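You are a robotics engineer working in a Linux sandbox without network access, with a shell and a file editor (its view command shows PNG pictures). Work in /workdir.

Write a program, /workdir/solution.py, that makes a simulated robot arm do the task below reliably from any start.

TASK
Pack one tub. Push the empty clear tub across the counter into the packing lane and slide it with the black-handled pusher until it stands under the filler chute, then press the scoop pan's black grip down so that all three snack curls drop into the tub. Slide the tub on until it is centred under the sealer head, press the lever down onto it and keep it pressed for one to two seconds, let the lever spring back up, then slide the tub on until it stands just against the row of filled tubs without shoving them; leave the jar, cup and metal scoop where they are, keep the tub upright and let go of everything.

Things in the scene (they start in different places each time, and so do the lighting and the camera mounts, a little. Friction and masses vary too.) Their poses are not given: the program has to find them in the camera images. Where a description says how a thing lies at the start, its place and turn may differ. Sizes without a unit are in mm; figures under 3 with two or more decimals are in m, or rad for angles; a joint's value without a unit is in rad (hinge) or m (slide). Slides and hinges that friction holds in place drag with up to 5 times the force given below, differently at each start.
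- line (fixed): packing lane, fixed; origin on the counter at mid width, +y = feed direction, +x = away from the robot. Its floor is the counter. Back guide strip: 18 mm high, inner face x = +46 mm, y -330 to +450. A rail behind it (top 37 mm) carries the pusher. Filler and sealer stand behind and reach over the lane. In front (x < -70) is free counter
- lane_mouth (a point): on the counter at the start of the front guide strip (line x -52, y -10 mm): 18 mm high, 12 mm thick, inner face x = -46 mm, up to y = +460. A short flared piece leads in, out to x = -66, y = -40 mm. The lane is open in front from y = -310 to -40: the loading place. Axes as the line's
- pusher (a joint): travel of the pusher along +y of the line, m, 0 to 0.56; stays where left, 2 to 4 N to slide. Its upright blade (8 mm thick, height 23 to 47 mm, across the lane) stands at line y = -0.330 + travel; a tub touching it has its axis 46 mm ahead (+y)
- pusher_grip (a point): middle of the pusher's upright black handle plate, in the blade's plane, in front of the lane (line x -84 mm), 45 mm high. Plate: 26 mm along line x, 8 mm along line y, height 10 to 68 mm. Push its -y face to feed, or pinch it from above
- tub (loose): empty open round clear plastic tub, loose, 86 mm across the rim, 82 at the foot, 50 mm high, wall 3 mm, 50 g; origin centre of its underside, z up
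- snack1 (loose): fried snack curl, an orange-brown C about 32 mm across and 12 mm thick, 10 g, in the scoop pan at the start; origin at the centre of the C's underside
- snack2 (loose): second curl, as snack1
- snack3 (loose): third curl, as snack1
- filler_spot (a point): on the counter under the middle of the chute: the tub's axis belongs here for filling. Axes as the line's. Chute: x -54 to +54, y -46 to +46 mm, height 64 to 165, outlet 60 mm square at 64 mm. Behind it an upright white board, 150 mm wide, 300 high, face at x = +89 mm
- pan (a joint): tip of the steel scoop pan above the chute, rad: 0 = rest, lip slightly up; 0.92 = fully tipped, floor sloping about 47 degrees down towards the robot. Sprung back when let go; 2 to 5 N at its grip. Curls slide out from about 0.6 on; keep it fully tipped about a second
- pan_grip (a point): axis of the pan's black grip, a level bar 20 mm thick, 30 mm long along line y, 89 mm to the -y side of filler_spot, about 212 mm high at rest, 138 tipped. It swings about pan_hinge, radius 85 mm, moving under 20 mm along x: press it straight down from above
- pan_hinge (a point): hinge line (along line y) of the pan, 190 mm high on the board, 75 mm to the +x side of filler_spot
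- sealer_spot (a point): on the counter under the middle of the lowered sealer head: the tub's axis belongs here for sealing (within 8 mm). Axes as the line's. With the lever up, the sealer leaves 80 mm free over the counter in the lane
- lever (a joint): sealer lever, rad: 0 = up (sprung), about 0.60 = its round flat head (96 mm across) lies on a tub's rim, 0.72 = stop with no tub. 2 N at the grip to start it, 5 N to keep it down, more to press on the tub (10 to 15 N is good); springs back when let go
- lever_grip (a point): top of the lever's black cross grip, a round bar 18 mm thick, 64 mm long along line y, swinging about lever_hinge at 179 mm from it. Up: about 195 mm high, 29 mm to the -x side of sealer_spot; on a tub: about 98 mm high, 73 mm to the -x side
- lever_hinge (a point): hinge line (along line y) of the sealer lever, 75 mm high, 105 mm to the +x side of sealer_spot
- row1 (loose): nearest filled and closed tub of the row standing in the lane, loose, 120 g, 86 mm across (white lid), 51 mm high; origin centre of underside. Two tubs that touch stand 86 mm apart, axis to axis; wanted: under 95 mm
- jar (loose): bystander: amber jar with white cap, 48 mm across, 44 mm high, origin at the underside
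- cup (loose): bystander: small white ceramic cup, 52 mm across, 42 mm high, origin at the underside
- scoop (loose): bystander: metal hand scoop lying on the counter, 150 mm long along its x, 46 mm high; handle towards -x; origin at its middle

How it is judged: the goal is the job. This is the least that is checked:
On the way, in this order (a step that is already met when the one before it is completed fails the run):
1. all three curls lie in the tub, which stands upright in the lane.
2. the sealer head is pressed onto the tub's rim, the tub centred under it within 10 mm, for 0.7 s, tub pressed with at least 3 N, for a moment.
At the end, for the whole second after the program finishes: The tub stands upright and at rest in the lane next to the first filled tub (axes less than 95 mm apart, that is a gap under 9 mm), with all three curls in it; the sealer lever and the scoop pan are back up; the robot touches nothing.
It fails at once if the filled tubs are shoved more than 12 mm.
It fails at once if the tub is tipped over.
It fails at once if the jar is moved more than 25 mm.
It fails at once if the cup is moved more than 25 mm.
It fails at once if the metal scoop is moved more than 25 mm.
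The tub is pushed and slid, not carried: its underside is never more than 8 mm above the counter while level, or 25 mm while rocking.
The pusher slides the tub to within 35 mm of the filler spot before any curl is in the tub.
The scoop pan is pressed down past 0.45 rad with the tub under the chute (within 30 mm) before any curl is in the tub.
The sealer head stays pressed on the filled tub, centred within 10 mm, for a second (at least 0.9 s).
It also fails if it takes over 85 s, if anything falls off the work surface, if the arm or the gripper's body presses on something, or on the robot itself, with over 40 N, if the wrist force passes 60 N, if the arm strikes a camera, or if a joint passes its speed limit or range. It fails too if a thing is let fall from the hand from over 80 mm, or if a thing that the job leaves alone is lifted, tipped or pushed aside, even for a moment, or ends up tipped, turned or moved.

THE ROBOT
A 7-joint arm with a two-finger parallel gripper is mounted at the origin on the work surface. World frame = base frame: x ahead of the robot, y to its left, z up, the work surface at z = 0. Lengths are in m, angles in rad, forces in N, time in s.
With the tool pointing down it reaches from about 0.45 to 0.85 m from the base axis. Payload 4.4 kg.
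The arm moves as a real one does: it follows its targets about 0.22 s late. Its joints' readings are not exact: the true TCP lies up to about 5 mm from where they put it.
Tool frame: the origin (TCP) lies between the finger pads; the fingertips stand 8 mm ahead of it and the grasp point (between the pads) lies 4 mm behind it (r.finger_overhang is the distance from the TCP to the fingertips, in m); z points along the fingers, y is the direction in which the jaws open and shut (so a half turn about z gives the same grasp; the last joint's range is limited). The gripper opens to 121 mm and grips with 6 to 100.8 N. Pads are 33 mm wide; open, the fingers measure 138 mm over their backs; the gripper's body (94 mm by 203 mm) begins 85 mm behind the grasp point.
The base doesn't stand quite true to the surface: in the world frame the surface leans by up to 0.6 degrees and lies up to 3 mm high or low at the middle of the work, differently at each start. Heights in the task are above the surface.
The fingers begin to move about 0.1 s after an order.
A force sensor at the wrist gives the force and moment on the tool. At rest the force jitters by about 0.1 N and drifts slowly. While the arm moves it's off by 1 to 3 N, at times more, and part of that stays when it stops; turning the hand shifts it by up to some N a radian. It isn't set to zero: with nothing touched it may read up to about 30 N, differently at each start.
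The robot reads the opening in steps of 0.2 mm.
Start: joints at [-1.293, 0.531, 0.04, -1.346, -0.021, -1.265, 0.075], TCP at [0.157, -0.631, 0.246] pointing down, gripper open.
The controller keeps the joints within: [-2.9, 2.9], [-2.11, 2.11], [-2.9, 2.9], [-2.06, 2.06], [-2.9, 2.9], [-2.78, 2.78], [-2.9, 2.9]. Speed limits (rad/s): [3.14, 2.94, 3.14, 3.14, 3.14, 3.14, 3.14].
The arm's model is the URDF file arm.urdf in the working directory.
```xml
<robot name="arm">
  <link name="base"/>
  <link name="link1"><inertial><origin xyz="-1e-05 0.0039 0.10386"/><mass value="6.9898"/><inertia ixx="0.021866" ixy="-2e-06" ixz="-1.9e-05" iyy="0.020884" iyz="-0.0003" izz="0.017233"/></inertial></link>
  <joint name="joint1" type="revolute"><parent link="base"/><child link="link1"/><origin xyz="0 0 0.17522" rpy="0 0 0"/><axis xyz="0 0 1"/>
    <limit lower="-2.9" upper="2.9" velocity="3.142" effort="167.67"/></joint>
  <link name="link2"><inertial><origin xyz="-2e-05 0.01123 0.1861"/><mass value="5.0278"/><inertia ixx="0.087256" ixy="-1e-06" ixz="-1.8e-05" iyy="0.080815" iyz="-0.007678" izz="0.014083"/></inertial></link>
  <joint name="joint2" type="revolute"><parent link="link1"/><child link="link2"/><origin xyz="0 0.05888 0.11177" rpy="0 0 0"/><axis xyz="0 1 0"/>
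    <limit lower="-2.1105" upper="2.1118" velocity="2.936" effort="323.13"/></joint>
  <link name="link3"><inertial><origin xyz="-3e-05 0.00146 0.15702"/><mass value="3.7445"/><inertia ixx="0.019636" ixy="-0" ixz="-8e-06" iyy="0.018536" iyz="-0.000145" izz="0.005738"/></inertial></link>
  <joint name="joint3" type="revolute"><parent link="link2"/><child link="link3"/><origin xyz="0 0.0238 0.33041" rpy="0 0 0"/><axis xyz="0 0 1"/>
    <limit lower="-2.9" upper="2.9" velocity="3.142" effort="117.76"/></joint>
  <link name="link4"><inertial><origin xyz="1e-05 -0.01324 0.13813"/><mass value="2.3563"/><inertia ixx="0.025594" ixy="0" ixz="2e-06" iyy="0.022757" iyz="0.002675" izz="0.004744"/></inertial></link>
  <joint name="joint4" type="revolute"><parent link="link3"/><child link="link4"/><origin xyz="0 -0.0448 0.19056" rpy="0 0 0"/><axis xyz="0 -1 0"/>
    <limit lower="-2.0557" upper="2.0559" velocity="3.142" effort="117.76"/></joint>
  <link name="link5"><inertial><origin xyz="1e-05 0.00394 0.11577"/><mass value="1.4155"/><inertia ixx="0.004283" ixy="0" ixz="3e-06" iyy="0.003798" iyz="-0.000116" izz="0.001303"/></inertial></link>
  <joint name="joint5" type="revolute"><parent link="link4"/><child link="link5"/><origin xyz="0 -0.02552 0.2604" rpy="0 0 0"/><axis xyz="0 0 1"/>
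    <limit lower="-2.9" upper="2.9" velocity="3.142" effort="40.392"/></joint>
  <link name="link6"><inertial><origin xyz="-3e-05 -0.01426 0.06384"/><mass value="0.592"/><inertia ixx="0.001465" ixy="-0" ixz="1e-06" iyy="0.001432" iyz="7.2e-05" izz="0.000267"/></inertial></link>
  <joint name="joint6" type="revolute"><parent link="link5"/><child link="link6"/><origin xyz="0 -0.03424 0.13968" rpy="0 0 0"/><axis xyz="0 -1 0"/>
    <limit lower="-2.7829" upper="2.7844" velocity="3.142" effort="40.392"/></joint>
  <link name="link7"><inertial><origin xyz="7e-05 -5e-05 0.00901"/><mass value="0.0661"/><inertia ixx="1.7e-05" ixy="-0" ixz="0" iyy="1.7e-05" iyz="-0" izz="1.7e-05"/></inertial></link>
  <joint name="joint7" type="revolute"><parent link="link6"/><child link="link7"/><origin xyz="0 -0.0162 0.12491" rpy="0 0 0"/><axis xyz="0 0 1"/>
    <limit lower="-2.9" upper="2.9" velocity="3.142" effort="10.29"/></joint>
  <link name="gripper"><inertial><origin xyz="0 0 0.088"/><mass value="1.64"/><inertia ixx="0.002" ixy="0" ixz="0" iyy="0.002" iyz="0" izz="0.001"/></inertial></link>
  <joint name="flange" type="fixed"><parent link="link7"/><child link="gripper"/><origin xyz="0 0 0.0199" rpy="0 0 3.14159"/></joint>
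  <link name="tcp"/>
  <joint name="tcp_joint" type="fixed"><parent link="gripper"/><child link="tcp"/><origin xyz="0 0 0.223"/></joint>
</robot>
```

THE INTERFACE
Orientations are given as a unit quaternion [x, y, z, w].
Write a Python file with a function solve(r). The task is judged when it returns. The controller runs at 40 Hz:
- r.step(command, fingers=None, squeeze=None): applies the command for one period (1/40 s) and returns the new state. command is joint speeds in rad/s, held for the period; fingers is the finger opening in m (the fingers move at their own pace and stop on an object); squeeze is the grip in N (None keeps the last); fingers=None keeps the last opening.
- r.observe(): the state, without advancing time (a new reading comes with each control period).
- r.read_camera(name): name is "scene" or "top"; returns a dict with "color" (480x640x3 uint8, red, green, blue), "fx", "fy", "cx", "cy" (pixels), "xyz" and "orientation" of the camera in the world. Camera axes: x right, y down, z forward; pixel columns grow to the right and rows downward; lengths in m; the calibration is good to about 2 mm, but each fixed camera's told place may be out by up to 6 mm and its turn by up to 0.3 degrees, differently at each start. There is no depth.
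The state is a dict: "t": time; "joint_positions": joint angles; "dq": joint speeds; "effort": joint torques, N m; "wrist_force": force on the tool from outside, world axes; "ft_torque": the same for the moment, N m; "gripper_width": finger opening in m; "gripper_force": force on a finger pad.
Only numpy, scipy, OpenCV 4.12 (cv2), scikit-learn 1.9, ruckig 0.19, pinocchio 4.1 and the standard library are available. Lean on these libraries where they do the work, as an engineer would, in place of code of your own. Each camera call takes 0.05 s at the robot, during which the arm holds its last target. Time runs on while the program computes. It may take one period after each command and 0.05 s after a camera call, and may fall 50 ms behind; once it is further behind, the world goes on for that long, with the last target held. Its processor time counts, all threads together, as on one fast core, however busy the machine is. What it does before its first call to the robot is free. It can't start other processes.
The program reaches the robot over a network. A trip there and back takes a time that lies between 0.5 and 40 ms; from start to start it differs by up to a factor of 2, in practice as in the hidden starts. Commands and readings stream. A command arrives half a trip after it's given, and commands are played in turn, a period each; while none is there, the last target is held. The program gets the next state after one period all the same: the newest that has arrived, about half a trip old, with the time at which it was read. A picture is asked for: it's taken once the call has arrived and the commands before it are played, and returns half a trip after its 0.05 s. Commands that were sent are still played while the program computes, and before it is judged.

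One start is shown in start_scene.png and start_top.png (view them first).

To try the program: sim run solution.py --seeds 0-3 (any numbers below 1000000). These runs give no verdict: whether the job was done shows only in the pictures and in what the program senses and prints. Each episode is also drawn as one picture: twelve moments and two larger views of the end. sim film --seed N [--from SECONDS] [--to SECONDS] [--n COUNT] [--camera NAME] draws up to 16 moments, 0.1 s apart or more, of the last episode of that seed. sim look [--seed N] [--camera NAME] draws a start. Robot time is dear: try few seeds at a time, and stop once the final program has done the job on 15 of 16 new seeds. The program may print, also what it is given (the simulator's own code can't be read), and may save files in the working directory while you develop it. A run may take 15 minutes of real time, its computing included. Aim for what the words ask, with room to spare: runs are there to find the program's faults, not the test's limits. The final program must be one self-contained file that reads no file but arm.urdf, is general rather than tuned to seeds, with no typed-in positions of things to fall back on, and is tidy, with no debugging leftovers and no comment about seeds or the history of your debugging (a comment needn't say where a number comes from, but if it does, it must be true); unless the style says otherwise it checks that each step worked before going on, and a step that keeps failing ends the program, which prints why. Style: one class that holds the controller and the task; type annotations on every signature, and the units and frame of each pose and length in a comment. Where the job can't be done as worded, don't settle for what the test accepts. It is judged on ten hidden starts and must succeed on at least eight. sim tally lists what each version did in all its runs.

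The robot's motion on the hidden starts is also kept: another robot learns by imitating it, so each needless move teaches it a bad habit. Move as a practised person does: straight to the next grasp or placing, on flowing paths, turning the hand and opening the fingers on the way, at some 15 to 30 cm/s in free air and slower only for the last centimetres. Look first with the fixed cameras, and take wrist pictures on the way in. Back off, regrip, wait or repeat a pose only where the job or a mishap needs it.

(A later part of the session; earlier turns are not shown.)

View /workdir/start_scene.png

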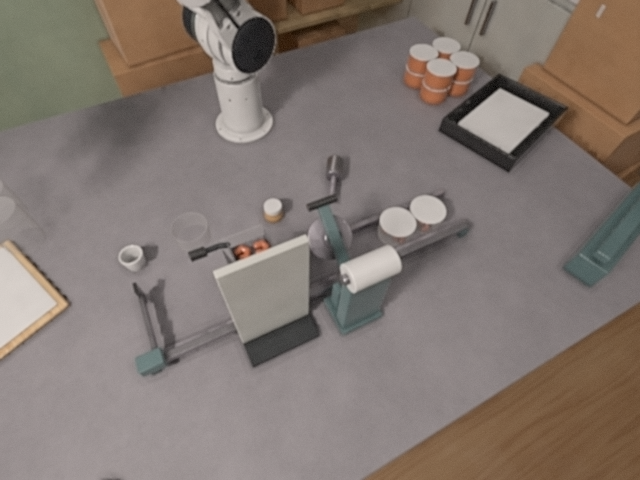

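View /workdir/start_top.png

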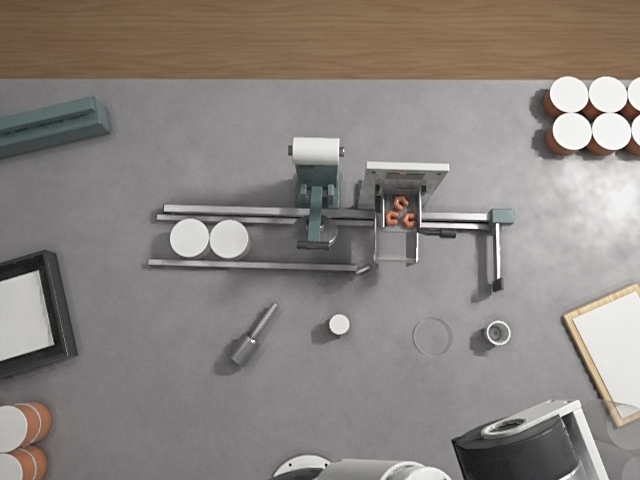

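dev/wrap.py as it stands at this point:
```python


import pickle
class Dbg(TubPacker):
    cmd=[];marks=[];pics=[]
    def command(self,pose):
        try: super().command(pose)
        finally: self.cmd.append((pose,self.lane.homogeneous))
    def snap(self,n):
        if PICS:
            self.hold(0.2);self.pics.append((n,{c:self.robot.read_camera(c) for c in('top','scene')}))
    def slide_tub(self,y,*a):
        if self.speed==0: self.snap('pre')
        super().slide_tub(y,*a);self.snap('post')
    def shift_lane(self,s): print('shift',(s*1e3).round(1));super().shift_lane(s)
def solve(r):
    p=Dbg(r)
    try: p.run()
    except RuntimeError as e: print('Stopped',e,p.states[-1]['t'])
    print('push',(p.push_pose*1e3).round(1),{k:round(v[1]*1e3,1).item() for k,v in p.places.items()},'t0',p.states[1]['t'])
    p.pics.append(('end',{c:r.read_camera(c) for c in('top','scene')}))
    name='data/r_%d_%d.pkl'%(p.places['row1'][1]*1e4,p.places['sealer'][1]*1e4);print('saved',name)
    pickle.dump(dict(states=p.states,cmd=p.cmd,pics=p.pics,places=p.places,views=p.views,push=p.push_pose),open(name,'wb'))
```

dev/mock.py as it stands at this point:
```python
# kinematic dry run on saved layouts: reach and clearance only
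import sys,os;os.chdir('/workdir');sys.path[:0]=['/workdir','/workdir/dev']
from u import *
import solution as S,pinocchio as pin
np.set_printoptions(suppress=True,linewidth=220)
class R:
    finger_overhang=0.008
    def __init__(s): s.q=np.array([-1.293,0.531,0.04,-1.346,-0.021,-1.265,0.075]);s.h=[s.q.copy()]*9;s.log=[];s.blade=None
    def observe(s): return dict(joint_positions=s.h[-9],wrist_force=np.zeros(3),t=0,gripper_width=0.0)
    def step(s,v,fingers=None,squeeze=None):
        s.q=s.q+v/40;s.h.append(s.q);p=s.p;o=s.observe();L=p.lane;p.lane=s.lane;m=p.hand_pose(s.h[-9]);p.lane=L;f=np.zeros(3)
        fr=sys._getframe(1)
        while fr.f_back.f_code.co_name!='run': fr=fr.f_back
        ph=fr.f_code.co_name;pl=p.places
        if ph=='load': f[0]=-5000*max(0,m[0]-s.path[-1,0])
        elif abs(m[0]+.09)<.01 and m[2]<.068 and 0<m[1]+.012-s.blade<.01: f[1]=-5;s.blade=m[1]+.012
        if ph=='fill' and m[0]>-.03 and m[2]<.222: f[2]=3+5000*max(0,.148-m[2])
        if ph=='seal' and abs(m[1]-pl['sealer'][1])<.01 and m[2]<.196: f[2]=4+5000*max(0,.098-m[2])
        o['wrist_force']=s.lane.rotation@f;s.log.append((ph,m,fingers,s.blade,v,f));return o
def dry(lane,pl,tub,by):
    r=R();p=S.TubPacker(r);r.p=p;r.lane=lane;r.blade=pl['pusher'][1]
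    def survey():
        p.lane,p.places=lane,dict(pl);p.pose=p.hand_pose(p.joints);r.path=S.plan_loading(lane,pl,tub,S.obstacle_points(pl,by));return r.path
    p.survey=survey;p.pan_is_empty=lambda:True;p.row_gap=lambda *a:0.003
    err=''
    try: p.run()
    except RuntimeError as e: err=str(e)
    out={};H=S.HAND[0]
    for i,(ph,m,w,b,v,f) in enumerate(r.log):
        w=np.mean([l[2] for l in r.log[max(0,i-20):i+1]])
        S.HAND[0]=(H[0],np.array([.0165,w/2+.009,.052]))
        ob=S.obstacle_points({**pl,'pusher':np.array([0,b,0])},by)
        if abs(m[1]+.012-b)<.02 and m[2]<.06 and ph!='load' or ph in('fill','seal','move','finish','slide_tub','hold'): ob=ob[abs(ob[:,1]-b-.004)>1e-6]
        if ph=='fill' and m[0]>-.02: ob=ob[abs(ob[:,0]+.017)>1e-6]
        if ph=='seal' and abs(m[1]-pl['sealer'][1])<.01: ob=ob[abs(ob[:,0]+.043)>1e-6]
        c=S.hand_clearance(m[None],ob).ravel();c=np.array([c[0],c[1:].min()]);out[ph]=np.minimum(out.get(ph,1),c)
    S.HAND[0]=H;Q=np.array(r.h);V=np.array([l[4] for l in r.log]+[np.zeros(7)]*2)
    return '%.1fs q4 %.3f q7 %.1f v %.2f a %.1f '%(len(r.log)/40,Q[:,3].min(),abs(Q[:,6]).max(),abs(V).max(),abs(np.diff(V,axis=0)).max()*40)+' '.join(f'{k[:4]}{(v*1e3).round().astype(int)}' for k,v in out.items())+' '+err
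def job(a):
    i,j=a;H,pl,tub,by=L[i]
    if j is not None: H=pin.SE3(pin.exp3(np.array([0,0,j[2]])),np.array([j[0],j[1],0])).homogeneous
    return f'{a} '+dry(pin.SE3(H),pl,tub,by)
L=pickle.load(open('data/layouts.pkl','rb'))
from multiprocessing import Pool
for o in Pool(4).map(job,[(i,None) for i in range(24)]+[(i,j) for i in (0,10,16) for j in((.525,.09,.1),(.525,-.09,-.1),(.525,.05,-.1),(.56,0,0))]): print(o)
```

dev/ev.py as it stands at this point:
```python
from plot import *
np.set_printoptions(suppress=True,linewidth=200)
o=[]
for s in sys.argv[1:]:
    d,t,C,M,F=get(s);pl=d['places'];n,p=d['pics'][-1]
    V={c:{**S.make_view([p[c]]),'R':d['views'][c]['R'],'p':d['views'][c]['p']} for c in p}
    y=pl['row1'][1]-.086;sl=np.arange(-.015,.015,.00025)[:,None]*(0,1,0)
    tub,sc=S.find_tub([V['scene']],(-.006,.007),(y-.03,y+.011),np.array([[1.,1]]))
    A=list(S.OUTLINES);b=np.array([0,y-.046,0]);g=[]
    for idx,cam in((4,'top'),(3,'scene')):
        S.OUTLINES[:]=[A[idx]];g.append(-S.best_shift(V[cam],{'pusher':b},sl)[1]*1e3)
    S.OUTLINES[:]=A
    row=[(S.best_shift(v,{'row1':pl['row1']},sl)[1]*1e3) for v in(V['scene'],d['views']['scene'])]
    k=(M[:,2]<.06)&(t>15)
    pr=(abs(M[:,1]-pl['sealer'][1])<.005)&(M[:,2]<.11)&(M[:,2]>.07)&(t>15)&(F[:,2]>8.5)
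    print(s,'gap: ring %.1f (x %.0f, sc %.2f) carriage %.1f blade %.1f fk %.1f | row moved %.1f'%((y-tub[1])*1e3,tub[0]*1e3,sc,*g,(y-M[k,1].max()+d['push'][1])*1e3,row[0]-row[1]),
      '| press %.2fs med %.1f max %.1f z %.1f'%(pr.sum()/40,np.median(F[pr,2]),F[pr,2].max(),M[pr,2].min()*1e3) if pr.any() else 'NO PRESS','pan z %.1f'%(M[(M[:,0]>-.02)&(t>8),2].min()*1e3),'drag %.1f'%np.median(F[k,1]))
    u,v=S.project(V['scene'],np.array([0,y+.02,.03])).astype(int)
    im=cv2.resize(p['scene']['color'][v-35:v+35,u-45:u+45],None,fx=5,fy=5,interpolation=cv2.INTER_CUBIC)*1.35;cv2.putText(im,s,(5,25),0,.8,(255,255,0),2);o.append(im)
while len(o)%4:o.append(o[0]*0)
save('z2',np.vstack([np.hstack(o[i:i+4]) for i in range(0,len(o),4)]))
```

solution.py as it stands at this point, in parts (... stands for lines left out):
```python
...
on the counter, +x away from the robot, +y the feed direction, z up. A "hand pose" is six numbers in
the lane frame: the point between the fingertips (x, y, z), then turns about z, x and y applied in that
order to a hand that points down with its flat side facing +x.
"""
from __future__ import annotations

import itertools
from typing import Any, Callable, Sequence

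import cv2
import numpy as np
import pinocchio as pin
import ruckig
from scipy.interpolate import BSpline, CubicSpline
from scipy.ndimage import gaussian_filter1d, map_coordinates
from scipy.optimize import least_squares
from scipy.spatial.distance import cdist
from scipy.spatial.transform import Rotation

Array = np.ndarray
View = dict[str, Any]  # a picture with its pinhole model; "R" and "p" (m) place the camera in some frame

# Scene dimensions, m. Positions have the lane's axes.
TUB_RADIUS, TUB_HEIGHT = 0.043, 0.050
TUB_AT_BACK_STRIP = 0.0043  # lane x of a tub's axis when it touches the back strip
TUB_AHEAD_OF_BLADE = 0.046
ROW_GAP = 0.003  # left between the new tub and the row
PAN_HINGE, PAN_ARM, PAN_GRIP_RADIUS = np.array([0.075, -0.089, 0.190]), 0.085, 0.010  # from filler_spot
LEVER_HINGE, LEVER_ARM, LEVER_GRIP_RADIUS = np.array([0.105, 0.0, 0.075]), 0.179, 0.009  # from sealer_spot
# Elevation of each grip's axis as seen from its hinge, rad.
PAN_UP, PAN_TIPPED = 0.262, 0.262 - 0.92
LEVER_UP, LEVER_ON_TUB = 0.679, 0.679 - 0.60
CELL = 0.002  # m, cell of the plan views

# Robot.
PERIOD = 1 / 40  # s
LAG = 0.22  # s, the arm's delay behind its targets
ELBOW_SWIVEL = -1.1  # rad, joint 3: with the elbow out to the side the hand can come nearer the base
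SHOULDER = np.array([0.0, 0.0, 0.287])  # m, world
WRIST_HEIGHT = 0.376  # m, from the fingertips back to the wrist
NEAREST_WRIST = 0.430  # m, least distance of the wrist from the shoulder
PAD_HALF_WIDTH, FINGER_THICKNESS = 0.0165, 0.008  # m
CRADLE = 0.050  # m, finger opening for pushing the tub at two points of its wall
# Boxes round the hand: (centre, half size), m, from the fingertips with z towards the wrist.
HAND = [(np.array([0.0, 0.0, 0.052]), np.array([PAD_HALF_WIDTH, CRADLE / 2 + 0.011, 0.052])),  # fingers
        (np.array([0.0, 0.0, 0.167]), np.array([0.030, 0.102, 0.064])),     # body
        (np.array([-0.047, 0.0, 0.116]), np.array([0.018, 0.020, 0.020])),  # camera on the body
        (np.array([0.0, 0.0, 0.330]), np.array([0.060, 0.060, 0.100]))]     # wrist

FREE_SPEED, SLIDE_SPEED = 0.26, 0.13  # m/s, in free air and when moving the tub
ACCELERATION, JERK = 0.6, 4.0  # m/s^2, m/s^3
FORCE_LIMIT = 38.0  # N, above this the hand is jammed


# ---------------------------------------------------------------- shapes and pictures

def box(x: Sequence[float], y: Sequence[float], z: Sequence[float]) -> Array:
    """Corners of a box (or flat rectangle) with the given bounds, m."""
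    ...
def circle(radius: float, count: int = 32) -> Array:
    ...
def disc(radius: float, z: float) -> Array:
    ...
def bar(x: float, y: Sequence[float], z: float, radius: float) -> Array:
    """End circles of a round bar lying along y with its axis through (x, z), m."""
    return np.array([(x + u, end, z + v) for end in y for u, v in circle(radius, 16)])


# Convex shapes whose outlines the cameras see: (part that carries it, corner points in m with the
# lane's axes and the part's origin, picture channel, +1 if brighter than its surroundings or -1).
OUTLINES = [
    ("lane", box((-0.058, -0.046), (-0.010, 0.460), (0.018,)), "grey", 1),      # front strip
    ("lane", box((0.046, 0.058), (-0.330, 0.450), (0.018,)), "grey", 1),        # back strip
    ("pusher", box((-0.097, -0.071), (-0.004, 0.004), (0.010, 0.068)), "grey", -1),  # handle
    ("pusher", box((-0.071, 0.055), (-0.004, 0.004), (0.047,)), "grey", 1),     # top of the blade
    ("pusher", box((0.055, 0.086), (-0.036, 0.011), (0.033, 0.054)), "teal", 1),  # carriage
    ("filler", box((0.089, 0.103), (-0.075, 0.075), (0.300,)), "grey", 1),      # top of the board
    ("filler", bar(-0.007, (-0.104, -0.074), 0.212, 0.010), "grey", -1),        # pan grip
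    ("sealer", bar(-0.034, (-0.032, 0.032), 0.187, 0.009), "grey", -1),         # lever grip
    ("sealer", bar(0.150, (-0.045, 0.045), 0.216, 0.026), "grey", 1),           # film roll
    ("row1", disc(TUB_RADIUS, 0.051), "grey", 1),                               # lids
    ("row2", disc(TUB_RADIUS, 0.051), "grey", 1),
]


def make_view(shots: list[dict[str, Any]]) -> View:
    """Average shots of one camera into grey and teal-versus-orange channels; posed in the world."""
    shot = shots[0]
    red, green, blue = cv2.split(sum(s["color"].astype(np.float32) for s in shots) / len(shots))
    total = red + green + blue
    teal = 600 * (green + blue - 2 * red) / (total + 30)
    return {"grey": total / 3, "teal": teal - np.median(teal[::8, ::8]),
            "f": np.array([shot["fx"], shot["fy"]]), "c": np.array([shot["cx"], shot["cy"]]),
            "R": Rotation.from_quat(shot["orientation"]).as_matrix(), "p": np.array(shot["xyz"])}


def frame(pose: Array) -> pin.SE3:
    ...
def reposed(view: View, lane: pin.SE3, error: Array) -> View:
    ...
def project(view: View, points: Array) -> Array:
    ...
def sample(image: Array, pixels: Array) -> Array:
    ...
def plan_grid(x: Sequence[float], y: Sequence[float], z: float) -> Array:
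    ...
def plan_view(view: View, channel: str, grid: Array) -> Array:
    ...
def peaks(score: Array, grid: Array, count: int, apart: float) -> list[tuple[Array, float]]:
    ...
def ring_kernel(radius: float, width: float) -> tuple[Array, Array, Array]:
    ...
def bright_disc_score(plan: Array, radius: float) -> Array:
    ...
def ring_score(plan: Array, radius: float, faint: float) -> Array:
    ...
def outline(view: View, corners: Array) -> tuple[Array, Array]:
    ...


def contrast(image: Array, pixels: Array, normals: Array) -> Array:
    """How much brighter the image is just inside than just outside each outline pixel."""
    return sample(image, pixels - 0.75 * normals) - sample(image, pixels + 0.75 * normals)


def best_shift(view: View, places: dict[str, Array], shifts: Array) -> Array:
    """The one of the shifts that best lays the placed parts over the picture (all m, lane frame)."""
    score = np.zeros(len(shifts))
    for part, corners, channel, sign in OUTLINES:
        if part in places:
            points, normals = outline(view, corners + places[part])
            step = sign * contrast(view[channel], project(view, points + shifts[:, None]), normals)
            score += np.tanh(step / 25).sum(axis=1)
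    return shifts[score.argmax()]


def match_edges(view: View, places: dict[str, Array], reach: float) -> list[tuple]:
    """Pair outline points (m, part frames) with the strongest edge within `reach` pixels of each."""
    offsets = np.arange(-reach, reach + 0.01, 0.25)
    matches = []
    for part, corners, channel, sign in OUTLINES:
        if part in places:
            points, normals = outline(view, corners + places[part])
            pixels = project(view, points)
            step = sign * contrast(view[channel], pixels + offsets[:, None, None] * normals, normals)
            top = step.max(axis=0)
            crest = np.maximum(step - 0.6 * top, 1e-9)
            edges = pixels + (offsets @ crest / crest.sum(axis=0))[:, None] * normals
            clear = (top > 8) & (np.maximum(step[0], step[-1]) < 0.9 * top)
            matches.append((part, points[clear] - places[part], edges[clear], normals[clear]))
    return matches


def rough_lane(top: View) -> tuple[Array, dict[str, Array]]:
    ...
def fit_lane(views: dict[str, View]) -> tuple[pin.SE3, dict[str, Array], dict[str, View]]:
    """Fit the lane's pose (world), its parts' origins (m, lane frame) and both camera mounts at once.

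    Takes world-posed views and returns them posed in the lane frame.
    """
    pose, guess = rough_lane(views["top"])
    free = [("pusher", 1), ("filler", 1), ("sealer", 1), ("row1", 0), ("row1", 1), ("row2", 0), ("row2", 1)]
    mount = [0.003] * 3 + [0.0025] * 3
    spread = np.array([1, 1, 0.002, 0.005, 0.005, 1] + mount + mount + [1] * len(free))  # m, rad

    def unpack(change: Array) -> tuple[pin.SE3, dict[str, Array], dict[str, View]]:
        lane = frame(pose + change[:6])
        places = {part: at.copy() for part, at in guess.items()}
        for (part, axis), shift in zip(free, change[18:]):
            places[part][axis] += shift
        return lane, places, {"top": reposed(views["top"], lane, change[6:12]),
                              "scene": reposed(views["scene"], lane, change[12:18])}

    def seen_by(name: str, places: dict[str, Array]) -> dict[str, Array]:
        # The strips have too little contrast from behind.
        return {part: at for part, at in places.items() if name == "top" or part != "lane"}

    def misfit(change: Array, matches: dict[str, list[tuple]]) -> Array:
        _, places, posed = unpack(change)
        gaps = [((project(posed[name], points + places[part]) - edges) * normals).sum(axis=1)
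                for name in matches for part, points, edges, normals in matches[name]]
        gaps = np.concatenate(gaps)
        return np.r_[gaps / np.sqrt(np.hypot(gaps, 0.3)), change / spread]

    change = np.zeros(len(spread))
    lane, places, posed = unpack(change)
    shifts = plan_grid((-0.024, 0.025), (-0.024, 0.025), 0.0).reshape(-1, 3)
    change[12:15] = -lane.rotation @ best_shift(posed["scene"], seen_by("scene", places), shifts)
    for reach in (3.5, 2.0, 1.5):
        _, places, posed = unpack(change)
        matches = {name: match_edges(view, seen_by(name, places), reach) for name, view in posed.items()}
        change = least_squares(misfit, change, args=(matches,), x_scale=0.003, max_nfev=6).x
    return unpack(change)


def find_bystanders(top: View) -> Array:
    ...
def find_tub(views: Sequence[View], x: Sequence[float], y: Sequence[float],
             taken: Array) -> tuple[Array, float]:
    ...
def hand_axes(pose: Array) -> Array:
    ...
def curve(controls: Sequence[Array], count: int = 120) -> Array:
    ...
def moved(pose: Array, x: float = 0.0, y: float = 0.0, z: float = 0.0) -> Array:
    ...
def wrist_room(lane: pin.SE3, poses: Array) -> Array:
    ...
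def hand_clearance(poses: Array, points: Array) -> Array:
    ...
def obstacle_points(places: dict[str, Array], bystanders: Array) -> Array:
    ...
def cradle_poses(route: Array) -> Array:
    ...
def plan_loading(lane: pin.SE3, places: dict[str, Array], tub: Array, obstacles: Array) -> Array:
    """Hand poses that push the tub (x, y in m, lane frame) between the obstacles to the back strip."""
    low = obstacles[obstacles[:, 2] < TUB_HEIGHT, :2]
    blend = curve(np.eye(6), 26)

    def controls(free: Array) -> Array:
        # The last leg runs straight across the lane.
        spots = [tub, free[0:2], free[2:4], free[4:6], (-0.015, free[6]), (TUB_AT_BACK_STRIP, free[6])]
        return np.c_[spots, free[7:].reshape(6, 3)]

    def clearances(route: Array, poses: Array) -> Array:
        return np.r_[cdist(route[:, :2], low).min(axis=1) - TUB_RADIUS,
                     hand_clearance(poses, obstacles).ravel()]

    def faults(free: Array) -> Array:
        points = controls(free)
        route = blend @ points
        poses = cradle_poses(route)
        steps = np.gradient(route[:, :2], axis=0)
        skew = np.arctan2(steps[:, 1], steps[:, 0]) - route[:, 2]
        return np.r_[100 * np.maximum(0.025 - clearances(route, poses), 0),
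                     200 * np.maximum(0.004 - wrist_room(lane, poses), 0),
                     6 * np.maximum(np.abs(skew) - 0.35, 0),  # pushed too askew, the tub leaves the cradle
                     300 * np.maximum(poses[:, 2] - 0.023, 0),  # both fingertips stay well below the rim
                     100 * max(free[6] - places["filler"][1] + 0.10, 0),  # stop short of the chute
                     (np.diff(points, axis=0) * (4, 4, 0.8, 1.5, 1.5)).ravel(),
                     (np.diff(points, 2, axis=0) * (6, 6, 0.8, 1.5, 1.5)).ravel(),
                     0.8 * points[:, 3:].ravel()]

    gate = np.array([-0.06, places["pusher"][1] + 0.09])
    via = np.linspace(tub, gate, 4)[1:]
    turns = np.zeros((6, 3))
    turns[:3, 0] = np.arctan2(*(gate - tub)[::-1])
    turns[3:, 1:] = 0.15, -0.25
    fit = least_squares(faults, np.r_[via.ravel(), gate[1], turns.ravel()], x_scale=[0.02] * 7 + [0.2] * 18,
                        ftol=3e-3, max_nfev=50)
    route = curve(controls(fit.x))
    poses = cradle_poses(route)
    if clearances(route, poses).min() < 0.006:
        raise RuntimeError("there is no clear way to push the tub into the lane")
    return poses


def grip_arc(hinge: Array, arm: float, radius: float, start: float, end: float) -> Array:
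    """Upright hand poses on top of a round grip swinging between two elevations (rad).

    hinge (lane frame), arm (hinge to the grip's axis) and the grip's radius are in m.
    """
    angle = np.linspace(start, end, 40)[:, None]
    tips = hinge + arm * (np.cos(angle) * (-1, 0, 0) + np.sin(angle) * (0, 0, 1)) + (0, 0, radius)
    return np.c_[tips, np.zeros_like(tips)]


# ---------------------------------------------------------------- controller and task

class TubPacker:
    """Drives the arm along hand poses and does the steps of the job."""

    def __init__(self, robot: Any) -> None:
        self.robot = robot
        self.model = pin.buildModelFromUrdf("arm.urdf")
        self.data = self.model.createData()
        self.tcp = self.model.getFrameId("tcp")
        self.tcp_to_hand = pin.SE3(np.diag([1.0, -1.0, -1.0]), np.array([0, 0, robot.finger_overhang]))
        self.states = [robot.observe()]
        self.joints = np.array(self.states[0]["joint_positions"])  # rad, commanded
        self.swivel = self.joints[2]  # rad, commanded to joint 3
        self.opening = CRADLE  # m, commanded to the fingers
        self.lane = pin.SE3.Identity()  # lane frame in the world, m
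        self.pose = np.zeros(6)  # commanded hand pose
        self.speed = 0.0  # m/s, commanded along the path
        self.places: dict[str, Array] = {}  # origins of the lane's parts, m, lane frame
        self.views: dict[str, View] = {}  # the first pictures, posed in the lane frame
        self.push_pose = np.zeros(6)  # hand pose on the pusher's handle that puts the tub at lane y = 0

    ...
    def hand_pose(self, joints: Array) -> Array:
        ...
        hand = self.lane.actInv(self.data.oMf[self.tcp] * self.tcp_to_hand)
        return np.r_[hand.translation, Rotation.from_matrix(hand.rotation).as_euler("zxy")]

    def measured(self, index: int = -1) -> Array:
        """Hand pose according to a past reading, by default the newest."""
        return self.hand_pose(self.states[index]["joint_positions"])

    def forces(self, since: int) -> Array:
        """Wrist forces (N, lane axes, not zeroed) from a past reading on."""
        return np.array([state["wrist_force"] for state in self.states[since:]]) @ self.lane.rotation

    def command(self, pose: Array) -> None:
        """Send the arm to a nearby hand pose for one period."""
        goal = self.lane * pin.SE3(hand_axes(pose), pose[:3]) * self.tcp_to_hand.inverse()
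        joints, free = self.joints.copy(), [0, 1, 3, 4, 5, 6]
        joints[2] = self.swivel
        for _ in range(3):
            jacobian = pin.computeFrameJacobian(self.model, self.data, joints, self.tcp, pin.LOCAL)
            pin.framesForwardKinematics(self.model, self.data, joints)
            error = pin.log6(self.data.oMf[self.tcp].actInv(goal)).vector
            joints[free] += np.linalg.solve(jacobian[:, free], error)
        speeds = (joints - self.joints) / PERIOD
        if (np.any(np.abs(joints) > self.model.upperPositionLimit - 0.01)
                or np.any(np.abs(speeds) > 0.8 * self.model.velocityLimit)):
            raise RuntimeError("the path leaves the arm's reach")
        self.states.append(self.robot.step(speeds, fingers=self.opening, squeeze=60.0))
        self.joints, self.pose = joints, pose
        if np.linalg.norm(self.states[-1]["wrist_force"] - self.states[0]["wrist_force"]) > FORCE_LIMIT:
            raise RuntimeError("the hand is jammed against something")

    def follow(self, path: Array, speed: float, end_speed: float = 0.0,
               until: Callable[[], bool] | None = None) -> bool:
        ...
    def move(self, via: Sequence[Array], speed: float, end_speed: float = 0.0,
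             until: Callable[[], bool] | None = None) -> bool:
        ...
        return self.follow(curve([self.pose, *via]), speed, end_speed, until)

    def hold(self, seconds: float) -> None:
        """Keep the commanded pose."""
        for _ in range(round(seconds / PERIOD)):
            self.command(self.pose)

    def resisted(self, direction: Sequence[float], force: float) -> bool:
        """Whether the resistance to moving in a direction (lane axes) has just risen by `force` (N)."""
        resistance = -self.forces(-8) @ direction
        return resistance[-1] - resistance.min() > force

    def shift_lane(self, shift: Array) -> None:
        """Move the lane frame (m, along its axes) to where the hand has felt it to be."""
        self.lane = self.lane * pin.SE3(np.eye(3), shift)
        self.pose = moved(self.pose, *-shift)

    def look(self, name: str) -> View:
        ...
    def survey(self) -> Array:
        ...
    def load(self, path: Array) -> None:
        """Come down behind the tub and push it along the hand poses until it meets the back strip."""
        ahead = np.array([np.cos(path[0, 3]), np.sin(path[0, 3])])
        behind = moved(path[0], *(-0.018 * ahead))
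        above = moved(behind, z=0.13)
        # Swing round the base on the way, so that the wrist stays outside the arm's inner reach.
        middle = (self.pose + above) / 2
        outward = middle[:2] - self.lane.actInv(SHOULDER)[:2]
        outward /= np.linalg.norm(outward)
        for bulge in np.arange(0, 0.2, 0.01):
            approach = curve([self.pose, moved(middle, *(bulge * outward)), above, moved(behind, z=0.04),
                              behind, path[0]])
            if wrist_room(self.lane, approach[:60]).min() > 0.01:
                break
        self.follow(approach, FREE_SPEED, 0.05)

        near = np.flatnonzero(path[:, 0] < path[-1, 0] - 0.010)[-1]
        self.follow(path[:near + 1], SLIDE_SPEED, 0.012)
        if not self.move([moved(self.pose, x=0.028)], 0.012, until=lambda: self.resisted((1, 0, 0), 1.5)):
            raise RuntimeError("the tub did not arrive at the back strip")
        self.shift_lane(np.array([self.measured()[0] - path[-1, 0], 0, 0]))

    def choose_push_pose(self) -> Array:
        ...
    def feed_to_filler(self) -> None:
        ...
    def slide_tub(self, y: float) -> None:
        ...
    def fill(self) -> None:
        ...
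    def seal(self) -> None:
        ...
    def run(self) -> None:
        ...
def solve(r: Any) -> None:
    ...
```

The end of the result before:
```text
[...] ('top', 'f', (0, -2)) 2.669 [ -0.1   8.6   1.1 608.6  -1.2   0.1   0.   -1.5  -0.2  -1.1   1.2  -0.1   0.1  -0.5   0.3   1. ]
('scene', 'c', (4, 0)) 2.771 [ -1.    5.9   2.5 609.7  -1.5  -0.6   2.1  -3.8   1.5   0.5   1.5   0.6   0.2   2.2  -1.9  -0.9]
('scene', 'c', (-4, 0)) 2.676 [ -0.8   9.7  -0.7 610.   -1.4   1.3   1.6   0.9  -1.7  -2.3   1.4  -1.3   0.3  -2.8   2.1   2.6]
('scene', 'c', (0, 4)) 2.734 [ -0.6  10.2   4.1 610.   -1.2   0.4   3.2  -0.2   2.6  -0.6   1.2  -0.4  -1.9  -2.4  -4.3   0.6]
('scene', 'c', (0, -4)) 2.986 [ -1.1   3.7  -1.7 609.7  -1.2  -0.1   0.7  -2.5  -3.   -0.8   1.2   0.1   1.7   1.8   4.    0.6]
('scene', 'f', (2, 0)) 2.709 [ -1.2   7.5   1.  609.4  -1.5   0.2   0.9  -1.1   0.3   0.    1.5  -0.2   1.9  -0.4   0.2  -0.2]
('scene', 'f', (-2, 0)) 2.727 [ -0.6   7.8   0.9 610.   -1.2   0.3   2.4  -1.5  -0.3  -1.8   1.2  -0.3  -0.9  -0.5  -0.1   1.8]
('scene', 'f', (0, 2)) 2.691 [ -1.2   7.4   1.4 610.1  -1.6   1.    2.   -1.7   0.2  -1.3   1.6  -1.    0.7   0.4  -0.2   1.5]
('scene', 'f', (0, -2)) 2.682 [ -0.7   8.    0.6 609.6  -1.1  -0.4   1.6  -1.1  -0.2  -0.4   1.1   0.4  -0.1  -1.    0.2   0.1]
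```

```bash
cd /workdir; python3 - <<'E'
s=open('dev/part1.py').read()
def rep(a,b,n=1):
    global s
    assert a in s,a
    s=s.replace(a,b)
a=s.index('OUTLINES = [');b=s.index('def make_view')
s=s[:a]+'''OUTLINES = {
    "front strip": ("lane", box((-0.058, -0.046), (-0.010, 0.460), (0.018,)), "grey", 1),
    "back strip": ("lane", box((0.046, 0.058), (-0.330, 0.450), (0.018,)), "grey", 1),
    "handle": ("pusher", box((-0.097, -0.071), (-0.004, 0.004), (0.010, 0.068)), "grey", -1),
    "carriage": ("pusher", box((0.055, 0.086), (-0.0355, 0.0115), (0.033, 0.054)), "teal", 1),
    "board top": ("filler", box((0.089, 0.103), (-0.075, 0.075), (0.300,)), "grey", 1),
    "pan grip": ("filler", bar(-0.007, (-0.104, -0.074), 0.212, 0.010), "grey", -1),
    "lever grip": ("sealer", bar(-0.034, (-0.032, 0.032), 0.187, 0.009), "grey", -1),
    "film roll": ("sealer", bar(0.150, (-0.045, 0.045), 0.216, 0.026), "grey", 1),
    "first lid": ("row1", disc(TUB_RADIUS, 0.051), "grey", 1),
    "second lid": ("row2", disc(TUB_RADIUS, 0.051), "grey", 1),
}


'''+s[b:]
a=s.index('def best_shift');b=s.index('def match_edges')
s=s[:a]+'''def agreement(view: View, name: str, place: Array, shifts: Array) -> Array:
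    """Per shift and outline point, how clearly (-1 to 1) a shape shows at place + shift (m, lane frame)."""
    _, corners, channel, sign = OUTLINES[name]
    points, normals = outline(view, corners + place)
    return np.tanh(sign * contrast(view[channel], project(view, points + shifts[:, None]), normals) / 25)


def best_shift(view: View, places: dict[str, Array], shifts: Array) -> Array:
    """The one of the shifts that best lays the placed parts over the picture (all m, lane frame)."""
    score = sum(agreement(view, name, places[part], shifts).sum(axis=1)
                for name, (part, *_) in OUTLINES.items() if part in places)
    return shifts[score.argmax()]


'''+s[b:]
rep("for part, corners, channel, sign in OUTLINES:","for part, corners, channel, sign in OUTLINES.values():")
rep("[1, 1, 0.002, 0.005, 0.005, 1]","[1, 1, 0.002, 0.001, 0.004, 1]")
rep("TUB_AHEAD_OF_BLADE = 0.046","TUB_AHEAD_OF_BLADE = 0.0465")
rep("100 * np.maximum(0.025 - clearances(route, poses), 0)","100 * np.maximum(wanted - clearances(route, poses), 0).ravel()")
rep("""        return np.r_[cdist(route[:, :2], low).min(axis=1) - TUB_RADIUS,
                     hand_clearance(poses, obstacles).ravel()]""","""        return np.vstack([cdist(route[:, :2], low).min(axis=1) - TUB_RADIUS, hand_clearance(poses, obstacles)])""")
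rep("    blend = curve(np.eye(6), 26)\n","    blend = curve(np.eye(6), 26)\n    wanted = np.array([[0.025], [0.026], [0.021], [0.021], [0.025]])  # m, room for the tub and each HAND box\n")
a=s.index('def grip_arc');b=s.index('# ---------------------------------------------------------------- controller and')
s=s[:a]+'''def grip_arc(hinge: Array, arm: float, radius: float, angles: Array) -> Array:
    """Upright hand poses that roll on top of a round grip as it swings through the elevations (rad).

    hinge (lane frame), arm (hinge to the grip's axis) and the grip's radius are in m.
    """
    poses = np.zeros((len(angles), 6))
    poses[:, :3] = hinge
    poses[:, 0] += radius * angles - arm * np.cos(angles)
    poses[:, 2] += radius + arm * np.sin(angles)
    return poses


'''+s[b:]
rep("FORCE_LIMIT = 38.0  # N, above this the hand is jammed","FORCE_LIMIT = 45.0  # N, above this the hand is jammed\nSEAL_FORCE, SEAL_TIME = 12.5, 1.4  # N at the lever's grip, s")
rep("LAG = 0.22  # s, the arm's delay behind its targets","LAG = 9  # periods by which the readings trail the commands\nSTIFFNESS = 8000.0  # N/m, of the arm when it presses down")
open('dev/part1.py','w').write(s)

s=open('dev/part2.py').read()
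rep("""        self.joints = np.array(self.states[0]["joint_positions"])  # rad, commanded
        self.swivel = self.joints[2]  #""","""        self.sent = [np.array(self.states[0]["joint_positions"])]  # rad, joint angles commanded so far
        self.swivel = self.sent[0][2]  #""")
rep("        self.joints, self.pose = joints, pose\n","        self.sent.append(joints)\n        self.pose = pose\n")
rep("self.joints","self.sent[-1]")
rep('''    def forces(self''','''    def pending(self) -> Array:
        """Change of hand pose that has been commanded but does not show in the readings yet."""
        return self.pose - self.hand_pose(self.sent[-1 - LAG])

    def forces(self''')
a=s.index('    def resisted');b=s.index('    def shift_lane')
s=s[:a]+'''    def feel(self, direction: Array, distance: float, thing: str) -> Array:
        """Move slowly (distance in m, lane axes) into a thing that gives way; the hand pose at first touch."""
        since = len(self.states) + LAG // 2
        self.move([moved(self.pose, *(distance * direction))], FEEL_SPEED, FEEL_SPEED)
        resistance = -self.forces(since) @ direction
        split = 1 + int(np.cumsum(resistance - resistance.mean())[:-1].argmin())
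        free, loaded = np.median(resistance[:split]), np.median(resistance[split:])
        if loaded - free < 1.0:
            raise RuntimeError(f"{thing} was not felt")
        return self.measured(since + split)

'''+s[b:]
a=s.index('        near = np.flatnonzero');b=s.index('def solve')
s=s[:a]+'''        near = np.flatnonzero(path[:, 0] < path[-1, 0] - 0.008)[-1]
        self.follow(path[:near + 1], SLIDE_SPEED, 0.011)
        sliding = np.median(self.forces(-20)[:, 0])
        if not self.move([moved(self.pose, x=0.025)], 0.011, until=lambda: sliding - self.forces(-1)[0, 0] > 3):
            raise RuntimeError("the tub did not arrive at the back strip")
        self.shift_lane(np.array([self.measured()[0] - path[-1, 0], 0, 0]))

    def choose_push_pose(self) -> Array:
        """Hand pose for the pusher (tub at lane y = 0), leaning away from the chute as far as reach allows."""
        behind_tub = TUB_AHEAD_OF_BLADE + 0.004 + FINGER_THICKNESS
        first, last = self.places["pusher"][1], self.places["row1"][1] - 2 * TUB_RADIUS
        for lean in np.arange(-0.16, 0.0, 0.01):
            # The wrist trails, so one fingertip edge does the pushing; it passes above the bystanders.
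            pose = np.array([-0.090, -behind_tub, 0.054, 0.0, 0.14, lean])
            if wrist_room(self.lane, np.linspace(moved(pose, y=first), moved(pose, y=last))).min() > -0.008:
                break
        return pose

    def take_pusher(self) -> None:
        """Leave the tub, close the fingers, come down behind the pusher's handle and feel where it is."""
        self.push_pose = self.choose_push_pose()
        touch = moved(self.push_pose, y=self.places["pusher"][1] + TUB_AHEAD_OF_BLADE)
        over = (moved(self.pose, x=-0.06) + touch) / 2
        over[1:3] = self.pose[1], 0.115
        path = curve([self.pose, moved(self.pose, x=-0.03, z=0.005), over, moved(touch, y=-0.045, z=0.06),
                      moved(touch, y=-0.04), moved(touch, y=-0.012)])
        clear = int(np.argmax(path[:, 0] < self.pose[0] - 0.025))
        self.follow(path[:clear + 1], FREE_SPEED, 0.14)
        self.opening = 0.0
        self.follow(path[clear:], FREE_SPEED, FEEL_SPEED)
        self.push_pose[1] += self.feel(np.array([0, 1, 0]), 0.034, "the pusher's handle")[1] - touch[1]

    def slide_tub(self, y: float) -> None:
        """Push the handle until the tub's axis stands at lane y (m)."""
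        goal = moved(self.push_pose, y=y)
        if goal[1] - self.pose[1] > 0.03:
            if self.speed == 0:
                self.move([moved(self.pose, y=0.007)], 0.05, 0.05)
            self.move([moved(goal, y=-0.003)], SLIDE_SPEED, 0.015)
        # The arm yields to the pusher's drag by some millimetres, so the readings decide where to stop.
        if not self.move([moved(goal, y=0.015)], 0.015,
                         until=lambda: self.measured()[1] + self.pending()[1] >= goal[1]):
            raise RuntimeError("the pusher is stuck")
        self.hold(0.15)

    def way_to_grip(self, top: Array) -> list[Array]:
        """Hand poses from the pusher's handle up in front of the lane and down to the hand pose on a grip."""
        back = moved(self.pose, y=-0.02)
        rise = moved(back, z=top[2] + 0.02 - back[2])
        return [back, moved(back, z=0.06), rise, moved(top, z=0.035), top]

    def return_to_pusher(self, way: Sequence[Array], y: float) -> None:
        """Retrace hand poses and stop just behind the handle, with the tub at lane y (m)."""
        self.move([*way[::-1], moved(self.push_pose, y=y - 0.005)], FREE_SPEED)

    def load_on_grip(self, unloaded: Array, elevation: float) -> float:
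        """Force (N) that swings a grip at that elevation (rad) down; unloaded is the free reading (N)."""
        return (self.forces(-1)[0] - unloaded) @ (np.sin(elevation), 0, np.cos(elevation))

    def is_up(self, grip: str) -> bool:
        """Whether the scene camera shows the pan's or the lever's grip in its raised place."""
        place = self.places[OUTLINES[grip][0]]
        now, first = (agreement(view, grip, place, np.zeros((1, 3))).mean()
                      for view in (self.look("scene"), self.views["scene"]))
        print('DBG up', grip, round(now, 2), round(first, 2))
        return now > 0.25 * first

    def pan_is_empty(self) -> bool:
        """Whether the top camera shows no orange on the raised pan's floor."""
        floor = self.places["filler"] + plan_grid((0.004, 0.070), (-0.036, 0.036), 0.205)
        orange = plan_view(self.look("top"), "teal", floor) < -100
        print('DBG orange', orange.sum(), (plan_view(self.views["top"], "teal", floor) < -100).sum())
        return orange.sum() * CELL ** 2 < 1.5e-4

    def tip_pan(self) -> None:
        """Press the pan's grip down to its stop, keep it there, let it up and return to the pusher."""
        arc = partial(grip_arc, self.places["filler"] + PAN_HINGE, PAN_ARM, PAN_GRIP_RADIUS)
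        down = arc(np.linspace(PAN_UP, PAN_TIPPED + 0.05, 8))
        way = self.way_to_grip(moved(down[0], z=0.008))
        self.move(way, FREE_SPEED, FEEL_SPEED)
        unloaded = np.median(self.forces(-20), axis=0)
        touch = self.feel(np.array([0, 0, -1]), 0.025, "the pan's grip")
        self.shift_lane(np.array([0, 0, touch[2] - down[0, 2]]))
        self.move(down[down[:, 2] < self.pose[2] - 0.004], 0.07, 0.012)
        self.move(arc(PAN_TIPPED - np.array([0.0, 0.05, 0.1])), 0.012,
                  until=lambda: self.load_on_grip(unloaded, PAN_TIPPED) > 7)
        self.hold(1.0)
        self.return_to_pusher([*way, *down[1:-1]], self.places["filler"][1])

    def fill(self) -> None:
        """Tip the pan until it is empty."""
        for _ in range(3):
            self.tip_pan()
            if self.pan_is_empty():
                return
        raise RuntimeError("curls stay in the pan")

    def sight_handle(self, y: float) -> float:
        """How far (m) past lane y the tub stands, going by the handle in a picture; 0 if that is hidden."""
        shifts = np.arange(-0.012, 0.012, 0.0005)[:, None] * (0, 1, 0)
        place = np.array([0, y - TUB_AHEAD_OF_BLADE, 0])
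        score = agreement(self.look("scene"), "handle", place, shifts).mean(axis=1)
        print('DBG handle', shifts[score.argmax(), 1].round(4), score.max().round(2))
        return shifts[score.argmax(), 1] if score.max() > 0.15 else 0.0

    def press(self, unloaded: Array, seconds: float) -> None:
        """Keep the sealing force on the lever; unloaded is the free force reading (N, lane axes)."""
        for _ in range(round(seconds / PERIOD)):
            coming = self.load_on_grip(unloaded, LEVER_ON_TUB) - STIFFNESS * self.pending()[2]
            self.command(moved(self.pose, z=0.3 * (coming - SEAL_FORCE) / STIFFNESS))

    def seal(self) -> None:
        """Press the lever onto the tub, let it back up and return to the pusher."""
        spot = self.places["sealer"]
        arc = partial(grip_arc, spot + LEVER_HINGE, LEVER_ARM, LEVER_GRIP_RADIUS)
        down = arc(np.linspace(LEVER_UP, LEVER_ON_TUB + 0.015, 10))
        way = self.way_to_grip(moved(down[0], z=0.004))
        self.move(way, FREE_SPEED, 0.05)
        unloaded = np.median(self.forces(-20), axis=0)
        self.move(down, 0.10, 0.008)
        if not self.move(arc(LEVER_ON_TUB - np.array([0.03, 0.07])), 0.008,
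                         until=lambda: self.load_on_grip(unloaded, LEVER_ON_TUB) > 9):
            raise RuntimeError("the sealer head did not meet the tub")
        self.press(unloaded, SEAL_TIME / 2)
        offset = self.sight_handle(spot[1])
        self.press(unloaded, SEAL_TIME / 2 - 0.2)
        force = self.load_on_grip(unloaded, LEVER_ON_TUB)
        self.return_to_pusher([*way, *down[:-1]], spot[1])
        if abs(force - SEAL_FORCE) > 3.5:
            raise RuntimeError("the sealer head did not stay pressed")
        if not self.is_up("lever grip"):
            raise RuntimeError("the lever did not spring back")
        self.push_pose[1] -= offset

    def close_up_to_row(self) -> None:
        """Slide the tub up to the row and check the gap in a picture."""
        touching = self.places["row1"][1] - 2 * TUB_RADIUS
        for extra in (0.0, 0.004):
            self.slide_tub(touching - ROW_GAP + extra)
            gap = self.row_gap(touching)
            if gap < 0.009:
                return
        raise RuntimeError("the tub does not reach the row")

    def row_gap(self, touching: float) -> float:
        """Gap (m) to the row in a picture; touching is the lane y (m) of a tub that touches the row."""
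        tub, score = find_tub([self.look("scene")], (-0.004, 0.005), (touching - 0.016, touching + 0.009),
                          self.places["row2"][None, :2])
        print('DBG gap', round(touching - tub[1], 4), round(score, 2))
        return touching - tub[1]

    def run(self) -> None:
        """Do the whole job."""
        self.load(self.survey())
        self.take_pusher()
        self.slide_tub(self.places["filler"][1])
        self.fill()
        self.slide_tub(self.places["sealer"][1])
        self.seal()
        try:
            self.close_up_to_row()
        finally:
            self.move([moved(self.pose, y=-0.02), moved(self.pose, x=-0.01, y=-0.025, z=0.05)], FREE_SPEED)
            self.hold(LAG * PERIOD)


'''+s[b:]
open('dev/part2.py','w').write(s)
s=open('dev/part1.py').read()
rep("from typing import","from functools import partial\nfrom typing import")
rep("FREE_SPEED, SLIDE_SPEED = 0.26, 0.13  # m/s, in free air and when moving the tub","FREE_SPEED, SLIDE_SPEED, FEEL_SPEED = 0.26, 0.13, 0.035  # m/s: in free air, moving the tub, feeling for a grip")
open('dev/part1.py','w').write(s)
s=open('dev/wrap.py').read()
rep("    def shift_lane","    def look(self,n):\n        v=super().look(n);self.looks.append((n,len(self.states),v));return v\n    def shift_lane")
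rep("pics=[]","pics=[];looks=[]");rep("pics=p.pics,","pics=p.pics,looks=p.looks,")
open('dev/wrap.py','w').write(s)
s=open('dev/mock.py').read()
rep("p.row_gap=","p.is_up=lambda g:True;p.sight_handle=lambda y:0;p.row_gap=");rep("'finish'","'close_up_to_row'");rep("f[2]=4+5000","f[2]=5+8000")
open('dev/mock.py','w').write(s)
s=open('dev/ev.py').read()
a=s.index("    A=list");b=s.index("    row=")
s=s[:a]+"    b=np.array([0,y-.0465,0]);ag=S.agreement(V['top'],'carriage',b,sl).mean(1);g=[-sl[ag.argmax(),1]*1e3,ag.max()]\n"+s[b:]
rep("blade %.1f","(%.2f)")
open('dev/ev.py','w').write(s)
E
cat dev/part1.py dev/part2.py > solution.py;export OMP_NUM_THREADS=1 OPENBLAS_NUM_THREADS=1; (cd dev; python3 t5.py | cut -c1-90); python3 dev/mock.py
```

```text
0 0.12 0.35 sc 0.67 0.16 [-188. -312.] [26. 20. 45. 55.] tub 25 room 42 [33.  2. -1. 18.  
1 0.10 0.22 sc 0.67 0.17 [-204. -170.] [26. 20. 36. 56.] tub 43 room 4 [-17.   2.   2.  -2
2 0.10 0.62 sc 0.65 0.17 [-172.   38.] [21. 19. 42. 69.] tub 24 room 4 [-52.   8.   2. -28
3 0.12 0.33 sc 0.62 0.21 [-202. -166.] [26. 21. 38. 54.] tub 42 room 4 [ -6.   5.   6.   2
4 0.09 0.52 sc 0.67 0.19 [-186. -306.] [26. 21. 36. 50.] tub 25 room 54 [ 25.   1.  -1.  1
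5 0.09 0.44 sc 0.63 0.22 [-194. -174.] [26. 21. 33. 58.] tub 47 room 4 [ -8.   4.   4.   3
6 0.08 0.37 sc 0.64 0.24 [-194. -172.] [26. 21. 38. 51.] tub 42 room 4 [ -4.   4.   5.   4
7 0.12 0.45 sc 0.67 0.18 [-202. -176.] [26. 21. 41. 62.] tub 41 room 4 [-16.   3.   1.  -2
8 0.09 0.44 sc 0.67 0.19 [-184. -304.] [26. 21. 36. 50.] tub 25 room 20 [ 27.   1.  -1.  2
9 0.09 0.48 sc 0.75 0.19 [-194. -306.] [26. 20. 46. 46.] tub 25 room 51 [23.  2. -0. 15.  
10 0.09 0.50 sc 0.61 0.21 [-206. -172.] [27. 21. 34. 55.] tub 46 room 4 [ -4.   5.   6.   
11 0.09 0.47 sc 0.52 0.21 [-180.   40.] [21. 18. 47. 67.] tub 27 room 4 [-51.   7.   7. -2
12 0.10 0.82 sc 0.64 0.19 [-206. -164.] [26. 21. 36. 56.] tub 44 room 4 [-11.   4.   5.   
13 0.09 0.25 sc 0.72 0.19 [-188. -310.] [25. 20. 43. 58.] tub 25 room 47 [35.  3. -1. 16. 
14 0.09 0.43 sc 0.71 0.21 [-196. -176.] [26. 21. 36. 55.] tub 43 room 4 [-10.   5.   2.   
15 0.09 0.43 sc 0.69 0.16 [-182. -306.] [26. 20. 49. 41.] tub 25 room 63 [26.  1. -0. 15. 
16 0.10 0.39 sc 0.52 0.22 [-172.   36.] [14. 14. 34. 68.] tub 24 room 4 [-57.   7.   6. -3
17 0.11 0.40 sc 0.63 0.16 [-188. -308.] [26. 21. 35. 50.] tub 25 room 73 [ 28.   0.  -1.  
18 0.09 0.42 sc 0.72 0.19 [-174.   38.] [18. 17. 40. 70.] tub 24 room 4 [-55.   8.   2. -2
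19 0.09 0.45 sc 0.59 0.17 [-180.   38.] [19. 17. 45. 76.] tub 25 room 4 [-52.   7.   5. -2
20 0.09 0.56 sc 0.54 0.16 [-178.   36.] [13. 14. 47. 68.] tub 31 room 4 [-63.  -2.   6. -2
21 0.09 0.51 sc 0.48 0.16 [-172.   30.] [22. 19. 54. 61.] tub 33 room 4 [-61.   6.   8. -1
22 0.10 0.45 sc 0.69 0.20 [-188. -316.] [28. 21. 54. 29.] tub 25 room 123 [35. -0. -0. 28.
23 0.09 0.44 sc 0.54 0.17 [-176.   40.] [20. 18. 53. 65.] tub 32 room 4 [-58.   5.   8. -2
multiprocessing.pool.RemoteTraceback: 
"""
Traceback (most recent call last):
  File "/workdir/dev/mock.py", line 42, in job
    return f'{a} '+dry(pin.SE3(H),pl,tub,by)
                   ~~~^^^^^^^^^^^^^^^^^^^^^^
  File "/workdir/dev/mock.py", line 26, in dry
    try: p.run()
         ~~~~~^^
  File "/workdir/solution.py", line 745, in run
    self.load(self.survey())
              ~~~~~~~~~~~^^
  File "/workdir/dev/mock.py", line 23, in survey
    p.lane,p.places=lane,dict(pl);p.pose=p.hand_pose(p.joints);r.path=S.plan_loading(lane,pl,tub,S.obstacle_points(pl,by));return r.path
                                                     ^^^^^^^^
AttributeError: 'TubPacker' object has no attribute 'joints'
"""

The above exception was the direct cause of the following exception:

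Traceback (most recent call last):
  File "/workdir/dev/mock.py", line 45, in <module>
    for o in Pool(4).map(job,[(i,None) for i in range(24)]+[(i,j) for i in (0,10,16) for j in((.525,.09,.1),(.525,-.09,-.1),(.525,.05,-.1),(.56,0,0))]): print(o)
             ~~~~~~~~~~~^^^^^^^^^^^^^^^^^^^^^^^^^^^^^^^^^^^^^^^^^^^^^^^^^^^^^^^^^^^^^^^^^^^^^^^^^^^^^^^^^^^^^^^^^^^^^^^^^^^^^^^^^^^^^^^^^^^^^^^^^^^^^^^
AttributeError: 'TubPacker' object has no attribute 'joints'
```

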